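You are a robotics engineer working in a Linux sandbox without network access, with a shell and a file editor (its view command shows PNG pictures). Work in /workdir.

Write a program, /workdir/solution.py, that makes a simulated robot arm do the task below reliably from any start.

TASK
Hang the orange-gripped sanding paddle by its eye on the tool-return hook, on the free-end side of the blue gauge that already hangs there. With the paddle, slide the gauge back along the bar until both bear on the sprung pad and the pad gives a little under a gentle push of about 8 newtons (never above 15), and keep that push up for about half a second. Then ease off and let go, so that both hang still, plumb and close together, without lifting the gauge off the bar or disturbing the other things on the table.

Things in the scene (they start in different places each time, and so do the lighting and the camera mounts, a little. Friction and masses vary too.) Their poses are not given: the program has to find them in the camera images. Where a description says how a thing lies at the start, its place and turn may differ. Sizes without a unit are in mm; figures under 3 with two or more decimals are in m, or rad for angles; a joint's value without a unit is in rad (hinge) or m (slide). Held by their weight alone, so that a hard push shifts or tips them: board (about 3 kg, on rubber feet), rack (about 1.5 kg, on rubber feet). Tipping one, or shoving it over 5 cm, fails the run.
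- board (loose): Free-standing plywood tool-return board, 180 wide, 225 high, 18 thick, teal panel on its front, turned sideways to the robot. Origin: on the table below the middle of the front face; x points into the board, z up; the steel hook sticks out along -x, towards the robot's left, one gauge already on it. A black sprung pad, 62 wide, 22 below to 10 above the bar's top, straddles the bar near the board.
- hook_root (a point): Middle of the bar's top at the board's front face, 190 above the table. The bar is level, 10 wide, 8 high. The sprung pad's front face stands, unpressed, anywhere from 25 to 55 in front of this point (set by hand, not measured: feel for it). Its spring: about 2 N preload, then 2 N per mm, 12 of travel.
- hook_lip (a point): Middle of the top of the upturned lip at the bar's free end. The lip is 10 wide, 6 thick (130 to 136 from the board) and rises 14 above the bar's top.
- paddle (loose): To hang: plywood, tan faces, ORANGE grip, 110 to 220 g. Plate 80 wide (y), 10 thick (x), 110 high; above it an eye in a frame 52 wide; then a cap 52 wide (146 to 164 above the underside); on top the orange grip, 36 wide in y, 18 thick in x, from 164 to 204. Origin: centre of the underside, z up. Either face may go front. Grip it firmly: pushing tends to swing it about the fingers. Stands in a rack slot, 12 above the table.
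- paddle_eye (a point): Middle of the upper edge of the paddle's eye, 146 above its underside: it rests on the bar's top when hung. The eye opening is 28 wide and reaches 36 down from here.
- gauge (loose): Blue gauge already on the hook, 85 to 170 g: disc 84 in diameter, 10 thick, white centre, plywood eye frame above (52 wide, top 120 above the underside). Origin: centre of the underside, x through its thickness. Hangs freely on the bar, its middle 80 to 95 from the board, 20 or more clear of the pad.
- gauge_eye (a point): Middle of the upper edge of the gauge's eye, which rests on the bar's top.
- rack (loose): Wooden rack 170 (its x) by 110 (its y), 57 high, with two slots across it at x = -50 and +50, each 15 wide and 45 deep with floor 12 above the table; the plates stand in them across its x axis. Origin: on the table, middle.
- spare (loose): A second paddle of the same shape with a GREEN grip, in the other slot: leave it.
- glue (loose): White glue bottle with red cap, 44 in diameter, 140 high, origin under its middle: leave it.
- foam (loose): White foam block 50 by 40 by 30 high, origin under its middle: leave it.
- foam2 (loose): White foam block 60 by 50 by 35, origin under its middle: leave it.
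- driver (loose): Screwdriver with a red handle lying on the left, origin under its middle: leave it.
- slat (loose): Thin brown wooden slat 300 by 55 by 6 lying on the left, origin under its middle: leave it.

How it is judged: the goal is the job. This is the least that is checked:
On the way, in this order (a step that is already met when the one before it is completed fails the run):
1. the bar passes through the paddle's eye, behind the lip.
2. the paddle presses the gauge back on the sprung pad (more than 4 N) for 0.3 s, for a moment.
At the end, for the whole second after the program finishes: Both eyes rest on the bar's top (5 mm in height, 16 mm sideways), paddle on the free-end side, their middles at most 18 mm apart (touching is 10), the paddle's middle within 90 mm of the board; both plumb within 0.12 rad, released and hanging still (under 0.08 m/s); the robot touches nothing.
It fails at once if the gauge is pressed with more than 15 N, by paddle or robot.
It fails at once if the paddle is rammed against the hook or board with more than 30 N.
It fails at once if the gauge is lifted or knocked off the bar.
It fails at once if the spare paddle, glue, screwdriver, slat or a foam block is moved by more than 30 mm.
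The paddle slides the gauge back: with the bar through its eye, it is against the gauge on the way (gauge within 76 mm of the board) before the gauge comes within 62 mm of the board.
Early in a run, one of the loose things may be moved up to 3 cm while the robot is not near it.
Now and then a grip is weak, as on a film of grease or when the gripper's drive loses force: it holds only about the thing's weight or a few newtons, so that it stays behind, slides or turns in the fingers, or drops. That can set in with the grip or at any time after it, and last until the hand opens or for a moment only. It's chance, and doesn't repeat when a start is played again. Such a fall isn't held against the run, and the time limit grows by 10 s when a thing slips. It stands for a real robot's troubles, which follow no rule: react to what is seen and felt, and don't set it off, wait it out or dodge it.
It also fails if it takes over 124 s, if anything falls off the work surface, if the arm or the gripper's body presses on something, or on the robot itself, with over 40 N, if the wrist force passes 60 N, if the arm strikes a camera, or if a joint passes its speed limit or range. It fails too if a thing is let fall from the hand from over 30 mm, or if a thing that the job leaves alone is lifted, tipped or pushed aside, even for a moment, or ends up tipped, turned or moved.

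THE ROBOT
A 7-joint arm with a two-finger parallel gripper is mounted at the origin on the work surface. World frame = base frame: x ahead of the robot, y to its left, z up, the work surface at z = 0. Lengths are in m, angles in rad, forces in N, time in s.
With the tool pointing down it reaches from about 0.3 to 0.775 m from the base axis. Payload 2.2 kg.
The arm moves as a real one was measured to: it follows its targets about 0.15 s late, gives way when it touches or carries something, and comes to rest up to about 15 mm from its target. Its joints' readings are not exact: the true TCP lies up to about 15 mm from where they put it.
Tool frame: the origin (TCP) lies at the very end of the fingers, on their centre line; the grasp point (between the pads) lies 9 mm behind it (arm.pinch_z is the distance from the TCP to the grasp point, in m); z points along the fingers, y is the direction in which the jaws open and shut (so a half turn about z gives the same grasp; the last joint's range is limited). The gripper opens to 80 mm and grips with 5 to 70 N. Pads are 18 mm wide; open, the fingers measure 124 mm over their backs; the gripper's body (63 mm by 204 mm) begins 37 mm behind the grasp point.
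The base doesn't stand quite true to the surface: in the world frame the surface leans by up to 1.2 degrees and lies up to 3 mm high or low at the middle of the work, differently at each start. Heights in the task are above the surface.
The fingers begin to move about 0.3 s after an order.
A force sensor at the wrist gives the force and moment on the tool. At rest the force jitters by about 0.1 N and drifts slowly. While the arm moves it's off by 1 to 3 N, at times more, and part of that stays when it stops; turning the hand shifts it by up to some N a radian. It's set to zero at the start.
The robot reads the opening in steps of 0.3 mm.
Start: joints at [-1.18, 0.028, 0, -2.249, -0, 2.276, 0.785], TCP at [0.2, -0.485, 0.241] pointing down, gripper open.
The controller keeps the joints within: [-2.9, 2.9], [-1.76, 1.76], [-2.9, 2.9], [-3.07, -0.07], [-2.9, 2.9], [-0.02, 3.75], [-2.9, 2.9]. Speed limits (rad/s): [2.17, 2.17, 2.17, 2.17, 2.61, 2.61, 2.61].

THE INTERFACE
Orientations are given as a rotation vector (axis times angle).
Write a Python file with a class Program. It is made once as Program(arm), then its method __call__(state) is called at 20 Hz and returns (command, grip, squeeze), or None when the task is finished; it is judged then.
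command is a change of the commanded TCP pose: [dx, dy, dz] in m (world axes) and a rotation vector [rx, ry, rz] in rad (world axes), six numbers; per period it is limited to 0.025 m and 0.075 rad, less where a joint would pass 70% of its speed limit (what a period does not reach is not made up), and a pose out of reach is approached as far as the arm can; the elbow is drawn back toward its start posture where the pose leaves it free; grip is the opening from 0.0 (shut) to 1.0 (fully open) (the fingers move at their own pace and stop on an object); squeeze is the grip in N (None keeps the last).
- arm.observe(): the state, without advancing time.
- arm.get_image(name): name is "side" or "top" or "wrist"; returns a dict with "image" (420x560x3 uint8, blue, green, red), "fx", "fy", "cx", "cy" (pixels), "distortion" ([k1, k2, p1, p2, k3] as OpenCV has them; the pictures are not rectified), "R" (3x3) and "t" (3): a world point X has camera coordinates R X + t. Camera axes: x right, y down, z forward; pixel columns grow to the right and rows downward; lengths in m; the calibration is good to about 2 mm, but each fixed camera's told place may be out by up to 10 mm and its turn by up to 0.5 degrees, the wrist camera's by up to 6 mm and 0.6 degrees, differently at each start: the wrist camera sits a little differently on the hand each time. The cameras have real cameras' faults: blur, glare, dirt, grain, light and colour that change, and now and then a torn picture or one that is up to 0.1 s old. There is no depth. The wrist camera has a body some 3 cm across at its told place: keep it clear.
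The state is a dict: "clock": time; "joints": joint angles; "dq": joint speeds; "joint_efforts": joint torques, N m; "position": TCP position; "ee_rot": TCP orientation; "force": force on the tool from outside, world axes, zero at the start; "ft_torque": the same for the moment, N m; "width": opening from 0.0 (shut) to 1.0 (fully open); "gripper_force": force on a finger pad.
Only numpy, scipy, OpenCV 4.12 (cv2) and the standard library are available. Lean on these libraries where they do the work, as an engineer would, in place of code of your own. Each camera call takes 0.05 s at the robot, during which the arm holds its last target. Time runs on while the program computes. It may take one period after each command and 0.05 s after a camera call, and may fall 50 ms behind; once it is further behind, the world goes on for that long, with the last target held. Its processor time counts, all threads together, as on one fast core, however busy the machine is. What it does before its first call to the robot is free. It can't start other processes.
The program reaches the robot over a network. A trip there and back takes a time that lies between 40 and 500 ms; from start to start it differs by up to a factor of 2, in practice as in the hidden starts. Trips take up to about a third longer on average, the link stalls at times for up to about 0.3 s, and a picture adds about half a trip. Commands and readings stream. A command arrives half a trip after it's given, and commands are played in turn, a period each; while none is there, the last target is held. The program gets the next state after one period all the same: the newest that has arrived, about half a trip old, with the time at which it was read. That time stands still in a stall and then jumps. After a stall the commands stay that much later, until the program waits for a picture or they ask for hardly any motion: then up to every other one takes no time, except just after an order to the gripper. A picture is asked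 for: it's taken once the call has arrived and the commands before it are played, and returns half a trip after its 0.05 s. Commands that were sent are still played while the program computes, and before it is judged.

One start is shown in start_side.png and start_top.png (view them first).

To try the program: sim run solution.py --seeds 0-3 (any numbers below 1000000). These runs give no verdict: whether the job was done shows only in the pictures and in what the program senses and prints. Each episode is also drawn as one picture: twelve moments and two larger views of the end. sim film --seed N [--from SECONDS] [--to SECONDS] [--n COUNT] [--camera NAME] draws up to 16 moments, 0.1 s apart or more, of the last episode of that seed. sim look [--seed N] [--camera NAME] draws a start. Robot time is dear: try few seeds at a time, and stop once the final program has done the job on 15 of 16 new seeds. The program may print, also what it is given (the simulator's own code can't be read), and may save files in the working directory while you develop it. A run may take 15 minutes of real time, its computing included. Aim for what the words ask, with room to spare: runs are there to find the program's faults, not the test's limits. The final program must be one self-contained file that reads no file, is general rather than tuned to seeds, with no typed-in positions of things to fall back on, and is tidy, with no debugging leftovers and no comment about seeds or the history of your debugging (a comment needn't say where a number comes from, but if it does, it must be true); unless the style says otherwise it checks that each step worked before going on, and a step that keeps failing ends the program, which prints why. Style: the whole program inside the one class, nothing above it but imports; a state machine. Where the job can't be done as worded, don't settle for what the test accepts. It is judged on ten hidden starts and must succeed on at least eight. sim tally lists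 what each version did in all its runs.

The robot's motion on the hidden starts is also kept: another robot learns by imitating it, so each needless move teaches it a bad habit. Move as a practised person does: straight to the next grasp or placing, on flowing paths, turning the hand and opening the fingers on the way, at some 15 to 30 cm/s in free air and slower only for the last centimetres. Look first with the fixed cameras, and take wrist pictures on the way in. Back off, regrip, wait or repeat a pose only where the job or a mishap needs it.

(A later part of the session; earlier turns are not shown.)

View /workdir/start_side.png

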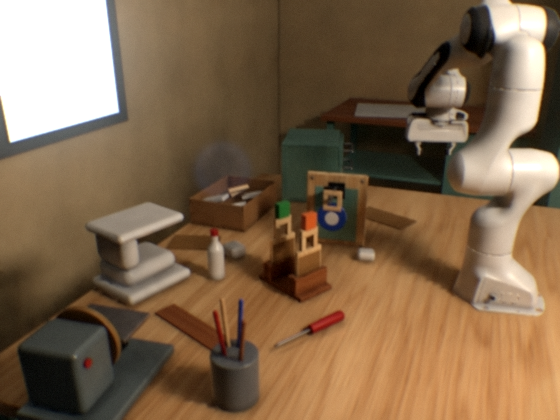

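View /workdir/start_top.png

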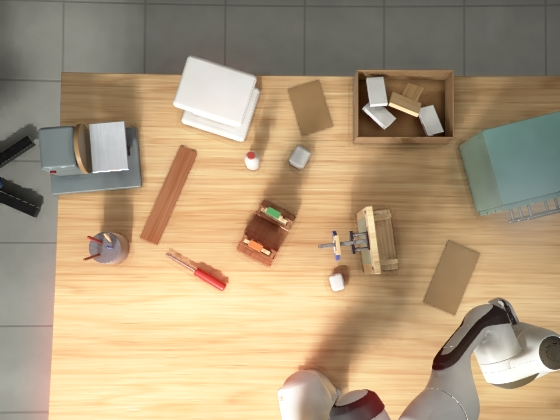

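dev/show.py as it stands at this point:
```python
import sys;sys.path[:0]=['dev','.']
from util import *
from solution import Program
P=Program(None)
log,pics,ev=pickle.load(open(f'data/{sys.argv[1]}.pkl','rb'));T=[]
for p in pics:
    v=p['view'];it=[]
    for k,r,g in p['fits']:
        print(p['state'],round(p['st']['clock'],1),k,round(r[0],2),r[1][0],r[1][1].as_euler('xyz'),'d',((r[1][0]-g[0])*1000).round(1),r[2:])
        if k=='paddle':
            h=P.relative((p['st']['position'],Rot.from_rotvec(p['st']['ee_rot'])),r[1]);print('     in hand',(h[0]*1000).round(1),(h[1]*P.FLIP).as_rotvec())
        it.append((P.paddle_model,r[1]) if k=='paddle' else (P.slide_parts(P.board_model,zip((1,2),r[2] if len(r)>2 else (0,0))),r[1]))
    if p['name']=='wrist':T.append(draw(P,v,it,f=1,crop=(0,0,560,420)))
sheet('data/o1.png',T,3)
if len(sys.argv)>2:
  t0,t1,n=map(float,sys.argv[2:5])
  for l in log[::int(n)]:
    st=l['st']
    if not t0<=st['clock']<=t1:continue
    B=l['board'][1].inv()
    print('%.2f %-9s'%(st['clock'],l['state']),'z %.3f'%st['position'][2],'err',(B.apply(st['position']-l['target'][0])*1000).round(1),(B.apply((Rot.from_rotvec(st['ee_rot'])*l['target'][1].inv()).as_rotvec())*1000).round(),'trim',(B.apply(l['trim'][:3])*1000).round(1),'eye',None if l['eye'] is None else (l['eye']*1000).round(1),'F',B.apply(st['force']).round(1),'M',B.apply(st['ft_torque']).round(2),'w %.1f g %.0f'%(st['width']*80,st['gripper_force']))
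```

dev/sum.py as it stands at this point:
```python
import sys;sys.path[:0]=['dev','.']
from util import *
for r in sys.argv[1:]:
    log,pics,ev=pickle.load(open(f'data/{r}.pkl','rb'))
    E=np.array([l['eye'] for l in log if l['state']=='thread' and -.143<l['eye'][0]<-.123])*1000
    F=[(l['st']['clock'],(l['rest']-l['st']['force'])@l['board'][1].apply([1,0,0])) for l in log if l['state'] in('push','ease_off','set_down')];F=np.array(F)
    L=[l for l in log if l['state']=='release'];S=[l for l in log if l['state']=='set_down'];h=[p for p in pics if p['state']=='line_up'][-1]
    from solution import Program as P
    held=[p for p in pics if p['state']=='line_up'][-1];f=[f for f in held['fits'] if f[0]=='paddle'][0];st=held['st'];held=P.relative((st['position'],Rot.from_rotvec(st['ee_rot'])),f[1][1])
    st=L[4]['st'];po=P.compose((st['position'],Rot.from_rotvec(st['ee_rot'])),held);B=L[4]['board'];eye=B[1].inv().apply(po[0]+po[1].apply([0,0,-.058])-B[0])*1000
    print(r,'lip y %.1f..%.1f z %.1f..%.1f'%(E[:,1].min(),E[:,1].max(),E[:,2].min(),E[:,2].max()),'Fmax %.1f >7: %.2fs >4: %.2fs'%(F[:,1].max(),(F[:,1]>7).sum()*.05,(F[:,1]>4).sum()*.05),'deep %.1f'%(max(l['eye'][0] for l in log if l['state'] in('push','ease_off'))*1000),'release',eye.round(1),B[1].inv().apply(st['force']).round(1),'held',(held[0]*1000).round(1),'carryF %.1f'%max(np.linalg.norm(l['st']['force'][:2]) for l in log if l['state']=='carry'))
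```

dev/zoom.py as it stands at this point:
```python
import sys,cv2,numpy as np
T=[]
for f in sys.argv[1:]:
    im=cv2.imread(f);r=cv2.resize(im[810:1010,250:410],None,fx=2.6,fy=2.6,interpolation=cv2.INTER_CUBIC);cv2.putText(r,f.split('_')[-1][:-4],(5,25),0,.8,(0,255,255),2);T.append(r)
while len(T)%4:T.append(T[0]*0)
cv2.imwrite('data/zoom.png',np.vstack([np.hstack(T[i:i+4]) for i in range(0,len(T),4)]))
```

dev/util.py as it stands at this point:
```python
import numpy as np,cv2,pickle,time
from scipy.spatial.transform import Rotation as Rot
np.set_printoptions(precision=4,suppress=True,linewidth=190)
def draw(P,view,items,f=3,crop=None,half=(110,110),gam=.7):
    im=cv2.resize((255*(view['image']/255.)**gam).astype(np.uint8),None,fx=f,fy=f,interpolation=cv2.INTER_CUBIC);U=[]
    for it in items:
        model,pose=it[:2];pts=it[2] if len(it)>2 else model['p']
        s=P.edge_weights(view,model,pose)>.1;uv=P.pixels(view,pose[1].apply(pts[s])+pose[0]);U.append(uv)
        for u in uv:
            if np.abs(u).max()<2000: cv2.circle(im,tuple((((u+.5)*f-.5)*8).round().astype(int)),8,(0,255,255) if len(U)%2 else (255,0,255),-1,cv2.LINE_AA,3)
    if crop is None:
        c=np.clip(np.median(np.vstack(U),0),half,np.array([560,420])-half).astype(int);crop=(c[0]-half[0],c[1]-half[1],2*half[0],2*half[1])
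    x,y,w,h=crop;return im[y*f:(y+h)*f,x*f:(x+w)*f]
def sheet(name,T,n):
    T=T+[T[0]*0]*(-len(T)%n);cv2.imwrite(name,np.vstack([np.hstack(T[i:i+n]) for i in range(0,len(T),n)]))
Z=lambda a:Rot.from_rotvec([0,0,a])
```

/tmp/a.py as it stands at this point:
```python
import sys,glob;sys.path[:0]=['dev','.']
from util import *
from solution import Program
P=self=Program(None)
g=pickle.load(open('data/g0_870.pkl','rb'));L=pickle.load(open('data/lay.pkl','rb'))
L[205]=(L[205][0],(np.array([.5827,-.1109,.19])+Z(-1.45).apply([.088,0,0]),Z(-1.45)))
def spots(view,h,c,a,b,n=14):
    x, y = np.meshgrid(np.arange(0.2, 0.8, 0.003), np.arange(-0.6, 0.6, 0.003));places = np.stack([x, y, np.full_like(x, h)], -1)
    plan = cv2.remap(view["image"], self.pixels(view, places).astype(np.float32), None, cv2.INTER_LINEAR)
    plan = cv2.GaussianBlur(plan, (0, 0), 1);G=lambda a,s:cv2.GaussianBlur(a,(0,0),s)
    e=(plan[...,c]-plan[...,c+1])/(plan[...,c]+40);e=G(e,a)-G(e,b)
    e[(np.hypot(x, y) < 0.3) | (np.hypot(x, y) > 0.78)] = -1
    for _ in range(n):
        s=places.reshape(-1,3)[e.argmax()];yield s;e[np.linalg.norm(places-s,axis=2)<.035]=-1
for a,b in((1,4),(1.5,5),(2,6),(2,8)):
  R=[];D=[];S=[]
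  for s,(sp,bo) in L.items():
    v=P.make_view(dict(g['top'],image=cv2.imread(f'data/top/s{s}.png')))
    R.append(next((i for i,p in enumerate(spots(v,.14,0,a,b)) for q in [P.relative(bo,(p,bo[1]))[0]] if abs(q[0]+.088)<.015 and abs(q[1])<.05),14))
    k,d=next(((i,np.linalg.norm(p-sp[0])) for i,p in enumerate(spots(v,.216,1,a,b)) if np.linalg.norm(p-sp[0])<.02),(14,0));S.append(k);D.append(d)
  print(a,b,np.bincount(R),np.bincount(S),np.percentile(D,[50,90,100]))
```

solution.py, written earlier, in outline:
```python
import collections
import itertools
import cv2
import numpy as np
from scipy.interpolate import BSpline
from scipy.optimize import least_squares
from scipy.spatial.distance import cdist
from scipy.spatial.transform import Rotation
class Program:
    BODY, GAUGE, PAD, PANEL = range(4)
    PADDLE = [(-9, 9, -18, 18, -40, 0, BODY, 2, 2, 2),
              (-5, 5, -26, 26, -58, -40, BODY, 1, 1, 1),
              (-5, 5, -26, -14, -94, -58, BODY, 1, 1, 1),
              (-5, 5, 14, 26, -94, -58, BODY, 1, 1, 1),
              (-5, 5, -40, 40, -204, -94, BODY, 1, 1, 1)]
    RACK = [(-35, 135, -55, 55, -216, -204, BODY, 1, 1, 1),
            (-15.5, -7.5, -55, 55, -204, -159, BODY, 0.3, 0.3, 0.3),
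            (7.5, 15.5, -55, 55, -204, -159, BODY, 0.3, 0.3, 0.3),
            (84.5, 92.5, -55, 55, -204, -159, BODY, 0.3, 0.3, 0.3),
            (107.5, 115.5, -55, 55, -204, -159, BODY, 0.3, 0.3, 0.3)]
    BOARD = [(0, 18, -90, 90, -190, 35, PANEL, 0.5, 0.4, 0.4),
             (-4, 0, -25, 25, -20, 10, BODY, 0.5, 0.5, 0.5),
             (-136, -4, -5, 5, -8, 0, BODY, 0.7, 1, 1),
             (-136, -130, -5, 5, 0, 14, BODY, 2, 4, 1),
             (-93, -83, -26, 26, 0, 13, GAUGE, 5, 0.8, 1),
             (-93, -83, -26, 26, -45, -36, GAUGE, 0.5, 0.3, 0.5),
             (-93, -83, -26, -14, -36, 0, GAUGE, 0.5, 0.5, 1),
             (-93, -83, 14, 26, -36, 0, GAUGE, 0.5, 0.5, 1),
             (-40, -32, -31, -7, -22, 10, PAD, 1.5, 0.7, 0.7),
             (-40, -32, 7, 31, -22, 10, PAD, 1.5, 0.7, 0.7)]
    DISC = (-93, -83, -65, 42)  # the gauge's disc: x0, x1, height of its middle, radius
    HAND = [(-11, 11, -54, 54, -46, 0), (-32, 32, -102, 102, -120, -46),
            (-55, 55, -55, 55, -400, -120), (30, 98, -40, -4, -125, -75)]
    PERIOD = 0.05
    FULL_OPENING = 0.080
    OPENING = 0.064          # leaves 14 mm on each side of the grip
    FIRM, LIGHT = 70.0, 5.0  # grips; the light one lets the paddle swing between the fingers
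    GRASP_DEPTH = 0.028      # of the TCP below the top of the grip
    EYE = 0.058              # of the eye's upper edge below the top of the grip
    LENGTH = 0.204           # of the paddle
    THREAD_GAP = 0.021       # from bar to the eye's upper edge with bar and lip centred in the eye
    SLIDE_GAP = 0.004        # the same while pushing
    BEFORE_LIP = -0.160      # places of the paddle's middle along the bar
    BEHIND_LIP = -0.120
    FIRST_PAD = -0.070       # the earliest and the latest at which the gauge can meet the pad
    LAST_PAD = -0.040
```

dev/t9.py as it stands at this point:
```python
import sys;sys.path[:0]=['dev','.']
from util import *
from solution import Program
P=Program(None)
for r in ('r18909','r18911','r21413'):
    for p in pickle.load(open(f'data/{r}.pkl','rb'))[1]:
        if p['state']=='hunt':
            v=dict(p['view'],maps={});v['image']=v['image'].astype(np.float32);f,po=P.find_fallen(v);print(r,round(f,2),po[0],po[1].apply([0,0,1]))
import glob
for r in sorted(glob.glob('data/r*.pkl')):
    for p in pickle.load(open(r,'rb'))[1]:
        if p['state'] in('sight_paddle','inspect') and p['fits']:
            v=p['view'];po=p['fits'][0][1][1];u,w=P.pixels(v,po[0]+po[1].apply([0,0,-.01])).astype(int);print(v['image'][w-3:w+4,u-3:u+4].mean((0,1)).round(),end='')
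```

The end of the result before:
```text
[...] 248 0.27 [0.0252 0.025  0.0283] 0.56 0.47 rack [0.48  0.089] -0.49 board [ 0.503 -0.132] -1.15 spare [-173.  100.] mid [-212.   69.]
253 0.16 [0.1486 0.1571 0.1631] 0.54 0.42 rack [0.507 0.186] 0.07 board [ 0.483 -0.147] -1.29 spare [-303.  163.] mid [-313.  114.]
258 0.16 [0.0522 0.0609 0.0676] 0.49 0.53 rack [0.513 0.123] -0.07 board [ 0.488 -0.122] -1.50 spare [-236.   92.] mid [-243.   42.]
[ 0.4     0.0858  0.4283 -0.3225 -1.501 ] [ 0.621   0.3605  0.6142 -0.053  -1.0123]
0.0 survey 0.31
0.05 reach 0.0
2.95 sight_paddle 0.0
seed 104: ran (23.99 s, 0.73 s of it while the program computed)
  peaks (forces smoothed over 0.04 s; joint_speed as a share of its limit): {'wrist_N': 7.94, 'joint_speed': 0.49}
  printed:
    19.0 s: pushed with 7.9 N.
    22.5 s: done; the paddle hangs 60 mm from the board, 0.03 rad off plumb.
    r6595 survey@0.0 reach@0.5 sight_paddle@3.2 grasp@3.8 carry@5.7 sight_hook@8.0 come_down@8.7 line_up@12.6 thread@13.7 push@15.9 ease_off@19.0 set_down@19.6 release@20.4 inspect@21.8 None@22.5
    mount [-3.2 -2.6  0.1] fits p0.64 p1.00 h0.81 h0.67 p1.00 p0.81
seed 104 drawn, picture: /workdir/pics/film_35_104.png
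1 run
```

```bash
cd /workdir && python3 dev/show.py r6595 9.5 16.5 4; python3 dev/sum.py r6595; sim tally | tail -3; sim film --seed 104 --from 9.5 --to 15.5 --n 12 --camera wrist
```

View /workdir/data/o1.png

```text
sight_paddle 3.8 paddle 0.64 [0.4763 0.0786 0.2208] [-0.0062 -0.0014 -0.0693] d [ 13.1 -12.4   4.8] ()
     in hand [13.9 13.5 61. ] [-0.0202  0.0006 -0.0026]
sight_hook 8.7 paddle 1.0 [0.5369 0.0808 0.4444] [ 0.0021  0.0025 -1.4243] d [-0.4 -0.9  1.6] ()
     in hand [  1.    0.5 -30.3] [ 0.0188 -0.0077 -0.0004]
sight_hook 8.7 hook 0.81 [ 0.5661 -0.1225  0.1949] [ 0.0003 -0.0145 -1.4626] d [  6.2 -19.    4.9] ()
line_up 13.0 hook 0.67 [ 0.5699 -0.1175  0.1987] [-0.0039 -0.0262 -1.4561] d [3.8 5.  3.8] ()
line_up 13.0 paddle 1.0 [0.5472 0.0495 0.2684] [-0.0037 -0.2714 -1.4576] d [-0.3 -0.9  0.6] ()
     in hand [  2.    1.  -30.7] [ 0.0131 -0.0095 -0.004 ]
inspect 22.5 paddle 0.81 [ 0.5629 -0.0584  0.2538] [-0.0117  0.0092 -1.4526] d [ 0.7 -2.5  1. ] ()
     in hand [ 2.6 -1.4 42.3] [-0.013  -0.025  -0.0025]
9.64 come_down z 0.413 err [-10.3  -4.5  -0.8] [-10.  28.  16.] trim [ 0.8 -0.4 -0.2] eye [-214.8   -4.6  194.4] F [-2.7 -0.1 -1.6] M [ 0.07  0.75 -0.01] w 35.3 g 70
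9.85 come_down z 0.413 err [-6.5  0.2 10.9] [-10.  -1.   3.] trim [ 1.7 -0.1  0.2] eye [-207.1   -0.1  194.5] F [ 0.7  1.  -1.8] M [ 0.13  0.46 -0.01] w 35.3 g 70
10.05 come_down z 0.414 err [-6.7  0.8 25.1] [-7. -3. -4.] trim [ 1.9 -0.3  0.2] eye [-203.7    0.6  195.3] F [-0.1 -0.2 -0.7] M [0.12 0.53 0.  ] w 35.3 g 70
10.24 come_down z 0.404 err [-6.1  0.1 29.1] [-10.  -5.  -9.] trim [ 1.7 -0.3  0.2] eye [-199.5   -0.2  185.7] F [-0.3 -0.1 -0.5] M [0.08 0.53 0.  ] w 35.3 g 70
10.44 come_down z 0.389 err [-4.7 -0.1 27. ] [-7. -4. -9.] trim [ 1.2 -0.3  0.1] eye [-194.5   -0.3  170.1] F [ 0.2  0.4 -1.7] M [ 0.09  0.52 -0.01] w 35.3 g 70
10.64 come_down z 0.375 err [-5.3 -0.5 27.4] [-4. -4. -8.] trim [ 0.8 -0.2  0.1] eye [-191.5   -0.6  157. ] F [-0.1  0.3 -1.4] M [ 0.07  0.54 -0.01] w 35.3 g 70
10.84 come_down z 0.362 err [-5.5 -1.3 27.7] [-1. -3. -6.] trim [ 0.5 -0.1  0. ] eye [-188.1   -1.3  143.7] F [ 0.1 -0.  -1.9] M [ 0.06  0.53 -0.01] w 35.3 g 70
11.05 come_down z 0.348 err [-5.7 -1.6 27.1] [ 1. -2. -4.] trim [ 0.1  0.2 -0. ] eye [-184.7   -1.6  129.6] F [-0.2 -0.5 -1.1] M [ 0.06  0.55 -0.01] w 35.3 g 70
11.24 come_down z 0.335 err [-6.1 -1.5 27.4] [ 2. -1. -2.] trim [-0.1  0.6 -0.1] eye [-181.5   -1.4  116.4] F [ 0.2  0.1 -1.4] M [ 0.07  0.52 -0.01] w 35.3 g 70
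11.45 come_down z 0.321 err [-6.3 -1.2 26.8] [ 2. -0. -1.] trim [-0.3  0.8 -0. ] eye [-178.1   -1.2  102.2] F [-0.4  0.2 -1.6] M [ 0.06  0.54 -0.01] w 35.3 g 70
11.65 come_down z 0.307 err [-6.5 -1.1 26.7] [ 2.  0. -0.] trim [-0.5  1.   0. ] eye [-174.7   -1.    88.6] F [-0.1 -0.2 -0.8] M [ 0.06  0.52 -0.01] w 35.3 g 70
11.85 come_down z 0.294 err [-6.6 -0.9 26.7] [2. 0. 0.] trim [-0.6  1.2  0. ] eye [-171.3   -0.8   75.1] F [-0.3 -0.3 -1.5] M [ 0.06  0.52 -0.02] w 35.3 g 70
12.04 come_down z 0.281 err [-6.9 -0.8 27.3] [2. 1. 0.] trim [-0.7  1.4  0. ] eye [-168.    -0.7   62.1] F [-0.  -0.8 -1.1] M [ 0.05  0.52 -0.01] w 35.3 g 70
12.24 come_down z 0.268 err [-6.7 -0.7 26.3] [2. 1. 0.] trim [-0.7  1.5 -0. ] eye [-164.4   -0.6   48.6] F [-0.7 -0.  -1.6] M [ 0.06  0.54 -0.01] w 35.3 g 70
12.43 come_down z 0.255 err [-3.6 -0.6 14.7] [1. 1. 0.] trim [-0.8  1.7 -0.1] eye [-161.1   -0.6   35.6] F [-0.5  0.  -1.1] M [ 0.05  0.52 -0.  ] w 35.3 g 70
12.64 line_up   z 0.241 err [ 0.2 -1.1  1.3] [1. 1. 1.] trim [-0.8  1.7  0. ] eye [-152.4   -3.6   19.1] F [ 0.2 -0.4 -2. ] M [ 0.05  0.54 -0.02] w 35.3 g 70
13.38 line_up   z 0.238 err [ 1.9 -3.5 -1.9] [-4.  3.  4.] trim [-0.7  1.7  0.3] eye [-152.2   -3.6   19.1] F [-0.1 -0.1 -1.5] M [ 0.05  0.52 -0.  ] w 35.3 g 70
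13.58 line_up   z 0.239 err [ 1.  -3.3 -1.6] [-3.  3.  4.] trim [-0.7  1.7  0.7] eye [-153.    -3.3   19.3] F [ 0.2 -0.1 -1.6] M [ 0.01  0.51 -0.02] w 35.3 g 70
13.78 thread    z 0.241 err [-6.8 -0.5  0.3] [  5. -10.   4.] trim [-0.3  1.8  0.7] eye [-156.4   -0.3   21.6] F [-0.4  0.1 -1.2] M [ 0.06  0.55 -0.01] w 35.3 g 70
13.98 thread    z 0.241 err [-13.9  -0.   -0.6] [  4. -79.   2.] trim [0.  1.9 0.6] eye [-155.5    0.1   21.3] F [-0.3  0.  -1.6] M [ 0.06  0.56 -0.01] w 35.3 g 70
14.18 thread    z 0.241 err [-15.7   0.2  -0.9] [   4. -167.   -5.] trim [0.1 1.9 0.5] eye [-149.4    0.3   21.3] F [-1.3  0.1 -1.2] M [ 0.07  0.52 -0.  ] w 35.3 g 70
14.38 thread    z 0.242 err [-13.3   1.1  -0.3] [   1. -175.   -4.] trim [-0.   1.7  0.6] eye [-140.6    1.1   21.6] F [-0.2 -0.2 -1.5] M [0.07 0.39 0.01] w 35.3 g 70
14.58 thread    z 0.243 err [-11.4   0.7   1. ] [ -3. -96.  -2.] trim [-0.   1.5  0.4] eye [-133.3    0.6   22.1] F [-0.2  0.4 -0.7] M [ 0.06  0.22 -0.01] w 35.3 g 70
14.78 thread    z 0.243 err [-11.3  -0.2   3.4] [ -2. -22.   1.] trim [-0.1  1.5  0.3] eye [-127.8   -0.2   21.6] F [-0.  -0.4 -1.4] M [0.05 0.09 0.  ] w 35.3 g 70
14.98 thread    z 0.243 err [-10.5  -0.7   8.2] [-0.  5.  1.] trim [-0.1  1.6  0.1] eye [-121.4   -0.7   21.4] F [-0.1 -0.3 -1.6] M [0.05 0.02 0.  ] w 35.3 g 70
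15.18 thread    z 0.242 err [-11.2  -1.   12.1] [ 0.  9. -0.] trim [-0.2  1.8 -0.3] eye [-115.9   -1.    20.3] F [-0.4 -0.  -0.9] M [ 0.04  0.04 -0.  ] w 35.3 g 70
15.38 thread    z 0.236 err [-12.1  -0.8   9.6] [-0.  9. -1.] trim [-0.5  1.9 -0.6] eye [-109.6   -0.8   14.6] F [-0.5 -0.1 -1.6] M [ 0.05  0.02 -0.02] w 35.3 g 70
15.57 thread    z 0.230 err [-14.2  -0.2   4.4] [-1.  9. -2.] trim [-0.8  2.  -0.7] eye [-103.8   -0.2    8.5] F [ 0.2  0.2 -1. ] M [0.06 0.02 0.01] w 35.3 g 70
15.78 thread    z 0.226 err [-15.5  -0.1   0.6] [-1.  8. -2.] trim [-0.9  2.  -0.7] eye [-97.   -0.2   4.6] F [-0.3 -0.2 -1.6] M [0.05 0.13 0.  ] w 35.3 g 70
15.97 push      z 0.225 err [-13.5  -0.8  -0.4] [-1.  8. -2.] trim [-0.8  2.1 -0.6] eye [-90.3  -0.8   3.6] F [-0.5 -0.5 -1.5] M [ 0.04  0.12 -0.01] w 35.3 g 70
16.18 push      z 0.226 err [-8.1  0.2 -0.1] [ 1.  7. -3.] trim [-0.8  2.2 -0.5] eye [-81.8   0.2   3.9] F [-0.1 -0.5 -1.8] M [0.05 0.11 0.01] w 35.3 g 70
16.38 push      z 0.226 err [-6.   1.3 -0.1] [ 2.  7. -3.] trim [-0.8  2.  -0.5] eye [-76.7   1.3   3.9] F [-0.3 -0.3 -1.3] M [ 0.02  0.08 -0.01] w 35.3 g 70
r6595 lip y -0.5..1.1 z 21.4..22.1 Fmax 8.1 >7: 0.55s >4: 1.55s deep -55.2 release [-61.    0.2   0.3] [-0.2 -1.   2.4] held [  2.    1.  -30.7] carryF 1.8
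version 14, solution.py: 4 runs, on seeds 104-107; peak wrist force 60 N, highest fall 8 mm, largest shift of a thing to be left alone 37 mm
version 15, dev/dbg.py: 1 runs, on seeds 104; peak wrist force 8 N, highest fall 0 mm, largest shift of a thing to be left alone 0 mm
The program as it stands hasn't run.
picture: /workdir/pics/part_5_104.png
```

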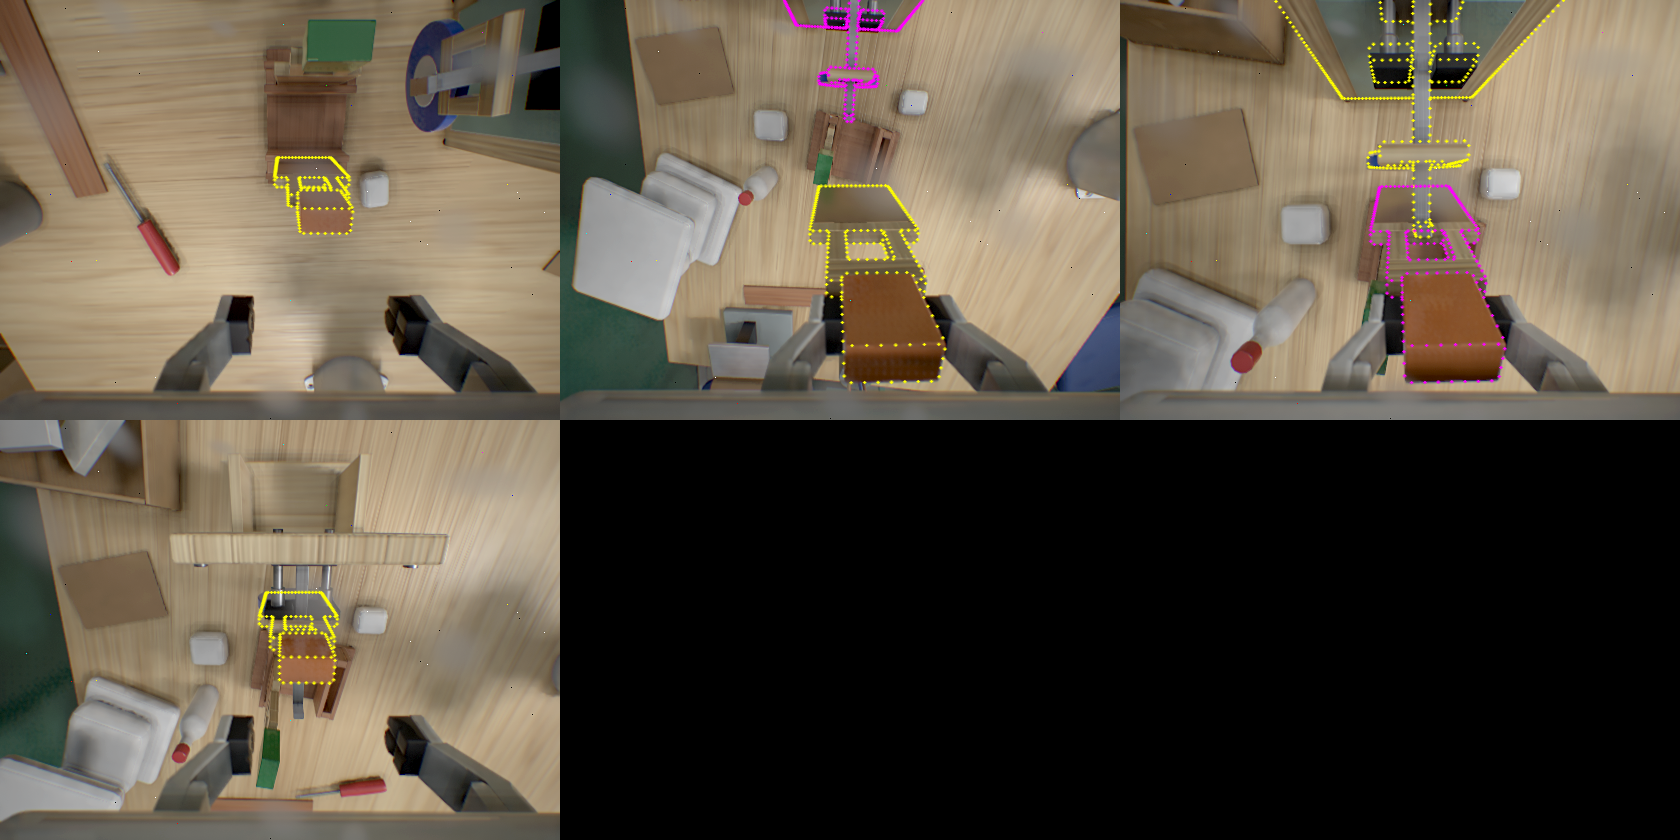

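```bash
cd /workdir && awk 'length>120{print FNR": "length}' solution.py; python3 - <<'E'
import re
s=open('solution.py').read()
for n in set(re.findall(r'def (\w+)',s))|set(re.findall(r'^    ([A-Z_]+) =',s,re.M)):
    if len(re.findall(r'\b'+n+r'\b',s))<2: print('unused',n)
E
sed -n '/def sight_hook/,/def set_down/p' solution.py; sim run solution.py --seeds 300-303
```

```text
unused __init__
unused __call__
    def sight_hook(self):
        """Fix the hook's pose, and the paddle's in the hand, from above."""
        yield from self.pause(0.3)
        view = self.look("wrist")
        if not self.sight_held(view):
            return self.again("sight_hook", "the paddle is not made out in the hand")
        found, pose = self.find_hook(view, self.board, 0.05)
        if found < 0.56:
            yield from self.glide([], self.moved(self.target, np.array([0, 0, 0.04, 0, 0, 0])), 0.15)
            return self.again("sight_hook", "the hook is not seen")
        self.board = pose
        return "come_down"

    def come_down(self):
        """Lower the eye to the lip's level. If the spare stands close, slip down slanting between the two."""
        rooms = [self.room_from_spare(slant) for slant in self.SLANTS]
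        self.slant = self.SLANTS[np.argmax(np.minimum(rooms, 0.02))]
        goal = self.hand_before_lip(self.slant)
        if rooms[0] > 0.045:
            above = self.hand_at_bar(self.BEFORE_LIP - 0.012, self.THREAD_GAP + 0.05)[0]
            path = self.plan([above], goal, 0.16, gentle_end=0.015)
        else:
            up = self.board[1].apply([-np.tan(self.slant), 0, 1])
            yield from self.glide([], (goal[0] + up * (self.target[0] - goal[0])[2], goal[1]), 0.1)
            yield from self.pause(0.3)
            path = self.plan([], goal, 0.07)
        self.rest_force = self.force()
        if (yield from self.follow(path + [goal] * 5, limit=8.0)):
            return "line_up"
        return "back_up"

    def back_up(self):
        """Rise the way the paddle came down, for a fresh look."""
        yield from self.glide([], self.compose(self.target, ([0, 0, -0.1], Rotation.identity())), 0.12)
        return self.again("sight_hook", "the paddle came down on something")

    def line_up(self):
        """Measure eye and lip in one close picture, and bring the eye in line with the bar."""
        view = self.look("wrist")
        if self.now["force"][2] - self.rest_force[2] > 6.0:
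            return "back_up"
        found, pose = self.find_hook(view, self.board, 0.0)
        if found < 0.45 or not self.sight_held(view):
            yield from self.pause(0.25)
            return self.again("line_up", "eye and lip are not made out")
        # The close picture tells best where the lip lies; the higher one told its height and tilt better.
        lip = np.array([-0.133, 0, 0])
        near, far = (p[0] + p[1].apply(lip) for p in (pose, self.board))
        ray = self.ray(view, near)
        self.board = (near + ray * 0.65 * (far - near)[2] / ray[2] - self.board[1].apply(lip), self.board[1])
        if np.hypot(*(self.eye_on_bar()[1:] - [0, self.THREAD_GAP])) > 0.004:
            goal = self.hand_at_bar(self.BEFORE_LIP + 0.006, self.THREAD_GAP, self.slant)
            yield from self.glide([], goal, 0.04)
            yield from self.settle(0.003, self.board[1].apply([1, 0, 0]))
        return "thread"

    def thread(self):
        """Pass the eye over the lip, sink it to just above the bar and slide the gauge along."""
        self.rest_force = self.force()
        marks = [(self.BEFORE_LIP + 0.014, self.THREAD_GAP), (self.BEHIND_LIP - 0.008, self.THREAD_GAP),
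                 (self.BEHIND_LIP + 0.002, self.THREAD_GAP), (self.BEHIND_LIP + 0.018, self.SLIDE_GAP),
                 (self.BEHIND_LIP + 0.028, self.SLIDE_GAP)]
        goal = self.hand_at_bar(self.FIRST_PAD - 0.008, self.SLIDE_GAP)
        path = self.plan([self.hand_at_bar(*m)[0] for m in marks], goal, 0.04,
                         turn=(0, 0.2 + 0.7 * self.slant), end_speed=0.02)
        if (yield from self.follow(path, limit=4.0)):
            return "push"
        if self.eye_on_bar()[0] > self.BEHIND_LIP:
            return self.again("set_down", "the paddle dragged on the bar")
        yield from self.glide([], self.hand_before_lip(self.slant), 0.05)
        yield from self.pause(0.25)
        why = "the paddle caught on the hook"
        if self.visits[why]:  # a fresh look did not help: the bar's height is the least certain
            self.board = self.moved(self.board, np.array([0, 0, 0.007 * (-2) ** (self.visits[why] - 1), 0, 0, 0]))
        return self.again("line_up", why)

    def push(self):
        """Feel for the pad, build the push up, and keep it for about half a second."""
        steps = collections.deque(maxlen=self.LAG)
        kept, last_reading = 0, None
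        for _ in range(240):
            force = self.push_force()
            self.trimming &= force < 2.0
            coming = force + self.STIFFNESS * sum(steps)  # once the commands under way are played
            step = np.clip(0.4 * (self.PUSH + 0.3 - coming) / self.STIFFNESS, -0.002, 0.015 * self.PERIOD)
            steps.append(step if self.now["clock"] != last_reading else 0.0)  # never push on blind
            last_reading = self.now["clock"]
            self.nudge([steps[-1], 0, 0])
            kept = kept + 1 if force > self.PUSH - 0.7 else 0
            if kept > 2:  # the push lasts about half a second more before easing off sets in
                self.pushed_to = self.eye_on_bar()[0]
                self.say(f"pushed with {force:.1f} N")
                return "ease_off"
            if self.eye_on_bar()[0] > self.LAST_PAD + 0.012:
                break
            yield
        return self.again("ease_off", "the push did not build up")

    def ease_off(self):
        """Back off by what the push has bent arm and pad: that unloads them and opens no gap."""
        self.trimming = False
        retreat = (max(self.push_force(), 0.0) + 0.3) / self.STIFFNESS
        periods = int(np.ceil(retreat / (0.03 * self.PERIOD)))
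        for _ in range(periods):
            self.nudge([-retreat / periods, 0, 0])
            yield
        for _ in range(2 * self.LAG):
            if self.push_force() < 4.0:
                return "set_down"
            yield
        return self.again("ease_off", "the push did not ease")

    def set_down(self):
seed 300: ran (23.54 s, 0.83 s of it while the program computed)
  peaks (forces smoothed over 0.04 s; joint_speed as a share of its limit): {'wrist_N': 7.81, 'joint_speed': 0.42}
  printed:
    18.1 s: pushed with 7.6 N.
    22.0 s: done; the paddle hangs 53 mm from the board, 0.01 rad off plumb.
seed 301: ran (23.46 s, 0.87 s of it while the program computed)
  peaks (forces smoothed over 0.04 s; joint_speed as a share of its limit): {'wrist_N': 7.63, 'joint_speed': 0.36}
  printed:
    18.1 s: pushed with 7.6 N.
    22.0 s: done; the paddle hangs 39 mm from the board, 0.01 rad off plumb.
seed 302: ran (22.1 s, 0.92 s of it while the program computed)
  peaks (forces smoothed over 0.04 s; joint_speed as a share of its limit): {'wrist_N': 7.87, 'joint_speed': 0.45}
  printed:
    17.1 s: pushed with 7.6 N.
    20.6 s: done; the paddle hangs 62 mm from the board, 0.02 rad off plumb.
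seed 303: ran (23.61 s, 0.94 s of it while the program computed)
  peaks (forces smoothed over 0.04 s; joint_speed as a share of its limit): {'wrist_N': 7.45, 'joint_speed': 0.4}
  printed:
    17.9 s: pushed with 8.0 N.
    22.1 s: done; the paddle hangs 43 mm from the board, 0.03 rad off plumb.
seed 300 drawn, picture: /workdir/pics/film_39_300.png
seed 301 drawn, picture: /workdir/pics/film_39_301.png
seed 302 drawn, picture: /workdir/pics/film_39_302.png
seed 303 drawn, picture: /workdir/pics/film_39_303.png
4 run
```

```bash
cd /workdir && sim run solution.py --seeds 304-309
```

```text
seed 304: ran (24.9 s, 0.88 s of it while the program computed)
  peaks (forces smoothed over 0.04 s; joint_speed as a share of its limit): {'wrist_N': 8.02, 'joint_speed': 0.37}
  printed:
    19.2 s: pushed with 7.4 N.
    23.4 s: done; the paddle hangs 48 mm from the board, 0.01 rad off plumb.
seed 305: ran (24.04 s, 0.86 s of it while the program computed)
  peaks (forces smoothed over 0.04 s; joint_speed as a share of its limit): {'wrist_N': 7.47, 'joint_speed': 0.34}
  printed:
    18.5 s: pushed with 7.6 N.
    22.5 s: done; the paddle hangs 41 mm from the board, 0.01 rad off plumb.
seed 306: ran (23.62 s, 0.97 s of it while the program computed)
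  peaks (forces smoothed over 0.04 s; joint_speed as a share of its limit): {'wrist_N': 7.75, 'joint_speed': 0.35}
  printed:
    18.6 s: pushed with 7.7 N.
    22.2 s: done; the paddle hangs 38 mm from the board, 0.02 rad off plumb.
seed 307: ran (22.91 s, 0.89 s of it while the program computed)
  peaks (forces smoothed over 0.04 s; joint_speed as a share of its limit): {'wrist_N': 8.38, 'joint_speed': 0.33}
  printed:
    17.4 s: pushed with 7.8 N.
    21.4 s: done; the paddle hangs 45 mm from the board, 0.01 rad off plumb.
seed 308: ran (33.95 s, 0.97 s of it while the program computed)
  peaks (forces smoothed over 0.04 s; joint_speed as a share of its limit): {'wrist_N': 8.27, 'joint_speed': 0.4}
  printed:
    18.0 s: pushed with 7.5 N.
    22.2 s: paddle and gauge are not home yet.
    28.3 s: pushed with 7.6 N.
    32.4 s: done; the paddle hangs 56 mm from the board, 0.01 rad off plumb.
seed 309: ran (20.86 s, 0.77 s of it while the program computed)
  peaks (forces smoothed over 0.04 s; joint_speed as a share of its limit): {'wrist_N': 8.41, 'joint_speed': 0.41}
  printed:
    16.0 s: pushed with 7.8 N.
    19.4 s: done; the paddle hangs 68 mm from the board, 0.02 rad off plumb.
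seed 304 drawn, picture: /workdir/pics/film_45_304.png
seed 305 drawn, picture: /workdir/pics/film_45_305.png
seed 306 drawn, picture: /workdir/pics/film_45_306.png
seed 307 drawn, picture: /workdir/pics/film_45_307.png
seed 308 drawn, picture: /workdir/pics/film_45_308.png
seed 309 drawn, picture: /workdir/pics/film_45_309.png
6 run
```

```bash
cd /workdir && python3 dev/zoom.py pics/film_39_30[0-3].png pics/film_45_30[4-9].png; sim tally | tail -1; sim film --seed 308 --from 14 --to 23 --n 16 --camera wrist
```

View /workdir/data/zoom.png

View /workdir/pics/part_6_308.png

```text
version 16, solution.py as it stands: 10 runs, on seeds 300-309; peak wrist force 8 N, highest fall 0 mm, largest shift of a thing to be left alone 0 mm
picture: /workdir/pics/part_6_308.png
```

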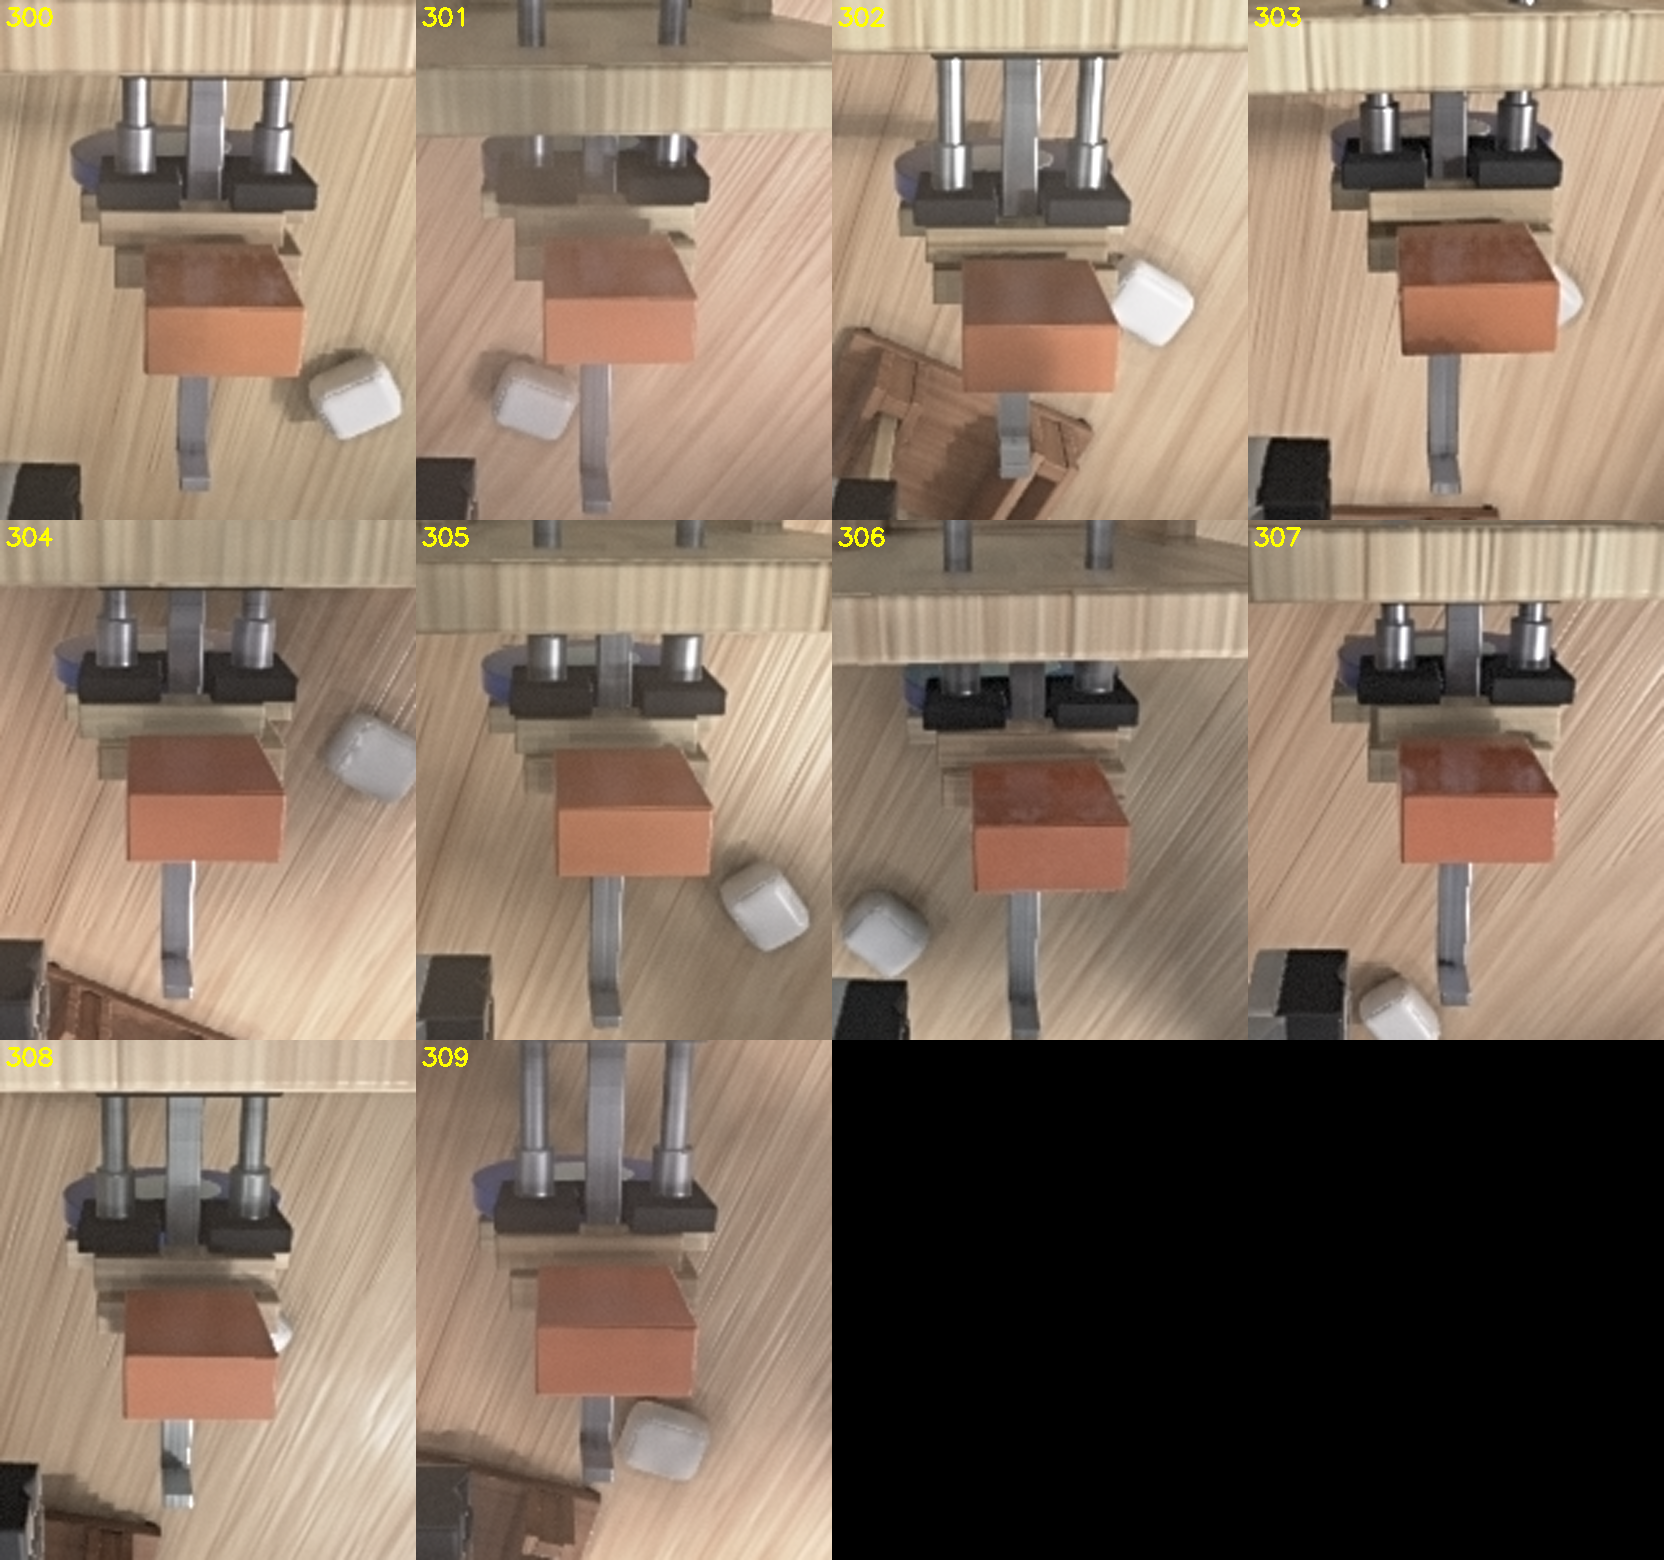

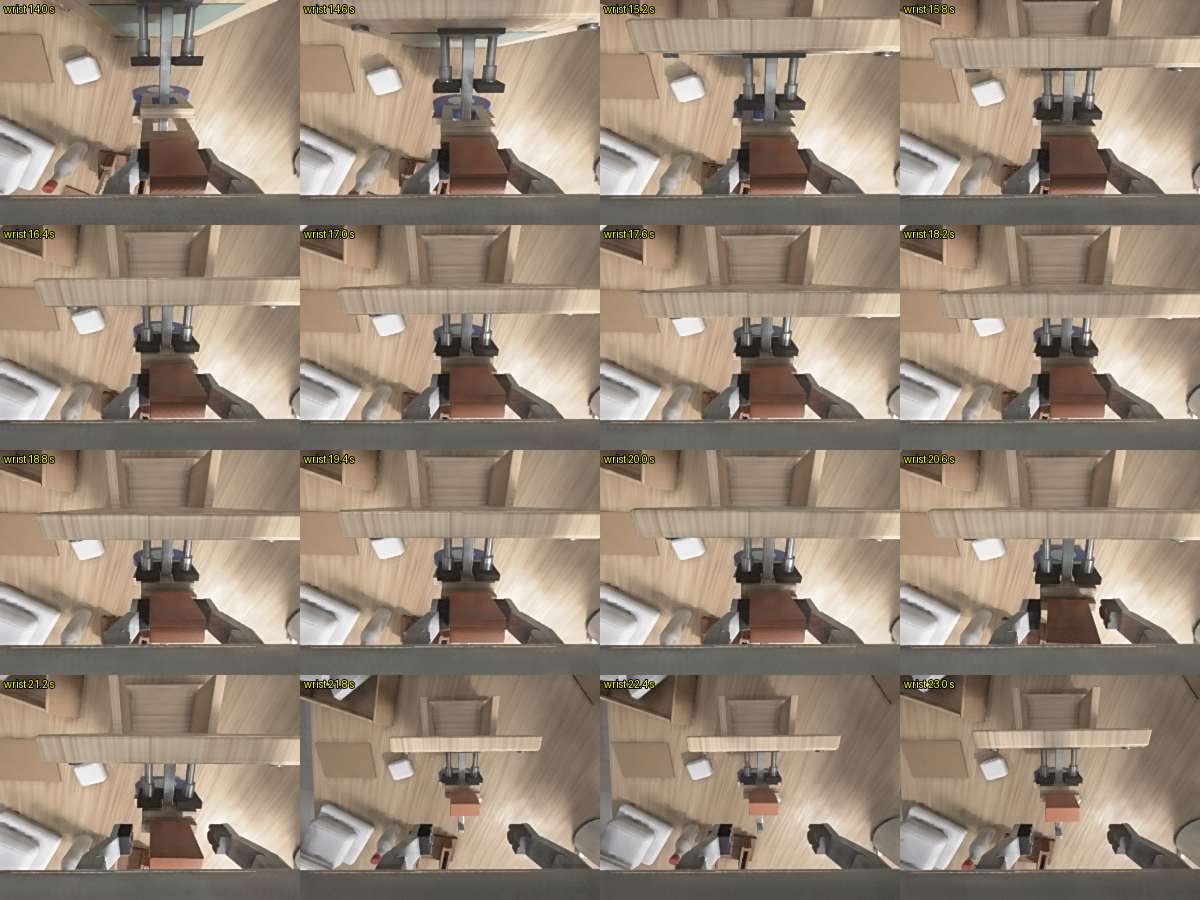

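```bash
cd /workdir && cat > /tmp/a.py <<'E'
import sys,glob,os;sys.path[:0]=['dev','.']
from util import *
from solution import Program
P=Program(None);m=P.board_model;pad=dict(m,weight=m['weight']*(m['part']==P.PAD));T=[]
for f in sorted(glob.glob('data/r*.pkl'),key=os.path.getmtime):
    log,pics,ev=pickle.load(open(f,'rb'))
    for p in pics:
        if p['state']!='inspect' or not p['fits'] or p['fits'][0][1][0]<.6:continue
        v=dict(p['view'],maps={},image=p['view']['image'].astype(np.float32));B=p['board'];po=p['fits'][0][1][1]
        pl,ro=P.relative(B,po);eye=pl+ro.apply([0,0,-.058]);ray=B[1].inv().apply(P.ray(v,po[0]));eye-=ray*eye[2]/ray[2]
        sh=P.grid(.02,.001);sh=sh[np.abs(sh[:,1])<.005]
        s,q,_=P.search(v,P.edge_maps(v,1.2),pad,B,B[1].apply(sh),[0]);x=P.relative(B,q)[0]
        print(f,'%.2f face %.1f y %.1f  paddle-face %.1f'%(s,x[0]*1000-40,x[1]*1000,(eye[0]-x[0]+.04)*1000));T.append(draw(P,v,[(pad,q)],f=2,half=(80,70)))
sheet('data/o1.png',T,5)
E
OMP_NUM_THREADS=1 python3 /tmp/a.py
```

View /workdir/data/o1.png

```text
data/r8185.pkl 0.39 face -51.0 y 0.0  paddle-face -14.3
data/r8183.pkl 0.53 face -27.0 y 1.0  paddle-face -14.5
data/r8184.pkl 0.60 face -39.0 y 1.0  paddle-face -13.7
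data/r8186.pkl 0.45 face -24.0 y -1.0  paddle-face -12.0
data/r15491.pkl 0.55 face -44.0 y 0.0  paddle-face -14.8
data/r15489.pkl 0.55 face -51.0 y -1.0  paddle-face -14.2
data/r15490.pkl 0.48 face -37.0 y -0.0  paddle-face -14.1
data/r15488.pkl 0.60 face -37.0 y 2.0  paddle-face -14.2
data/r22365.pkl 0.51 face -31.0 y 2.0  paddle-face -15.7
data/r23308.pkl 0.56 face -47.0 y -0.0  paddle-face -18.3
data/r25983.pkl 0.56 face -52.0 y -1.0  paddle-face -17.8
data/r25983.pkl 0.58 face -52.0 y -1.0  paddle-face -15.6
data/r6595.pkl 0.38 face -43.0 y -1.0  paddle-face -17.4
```

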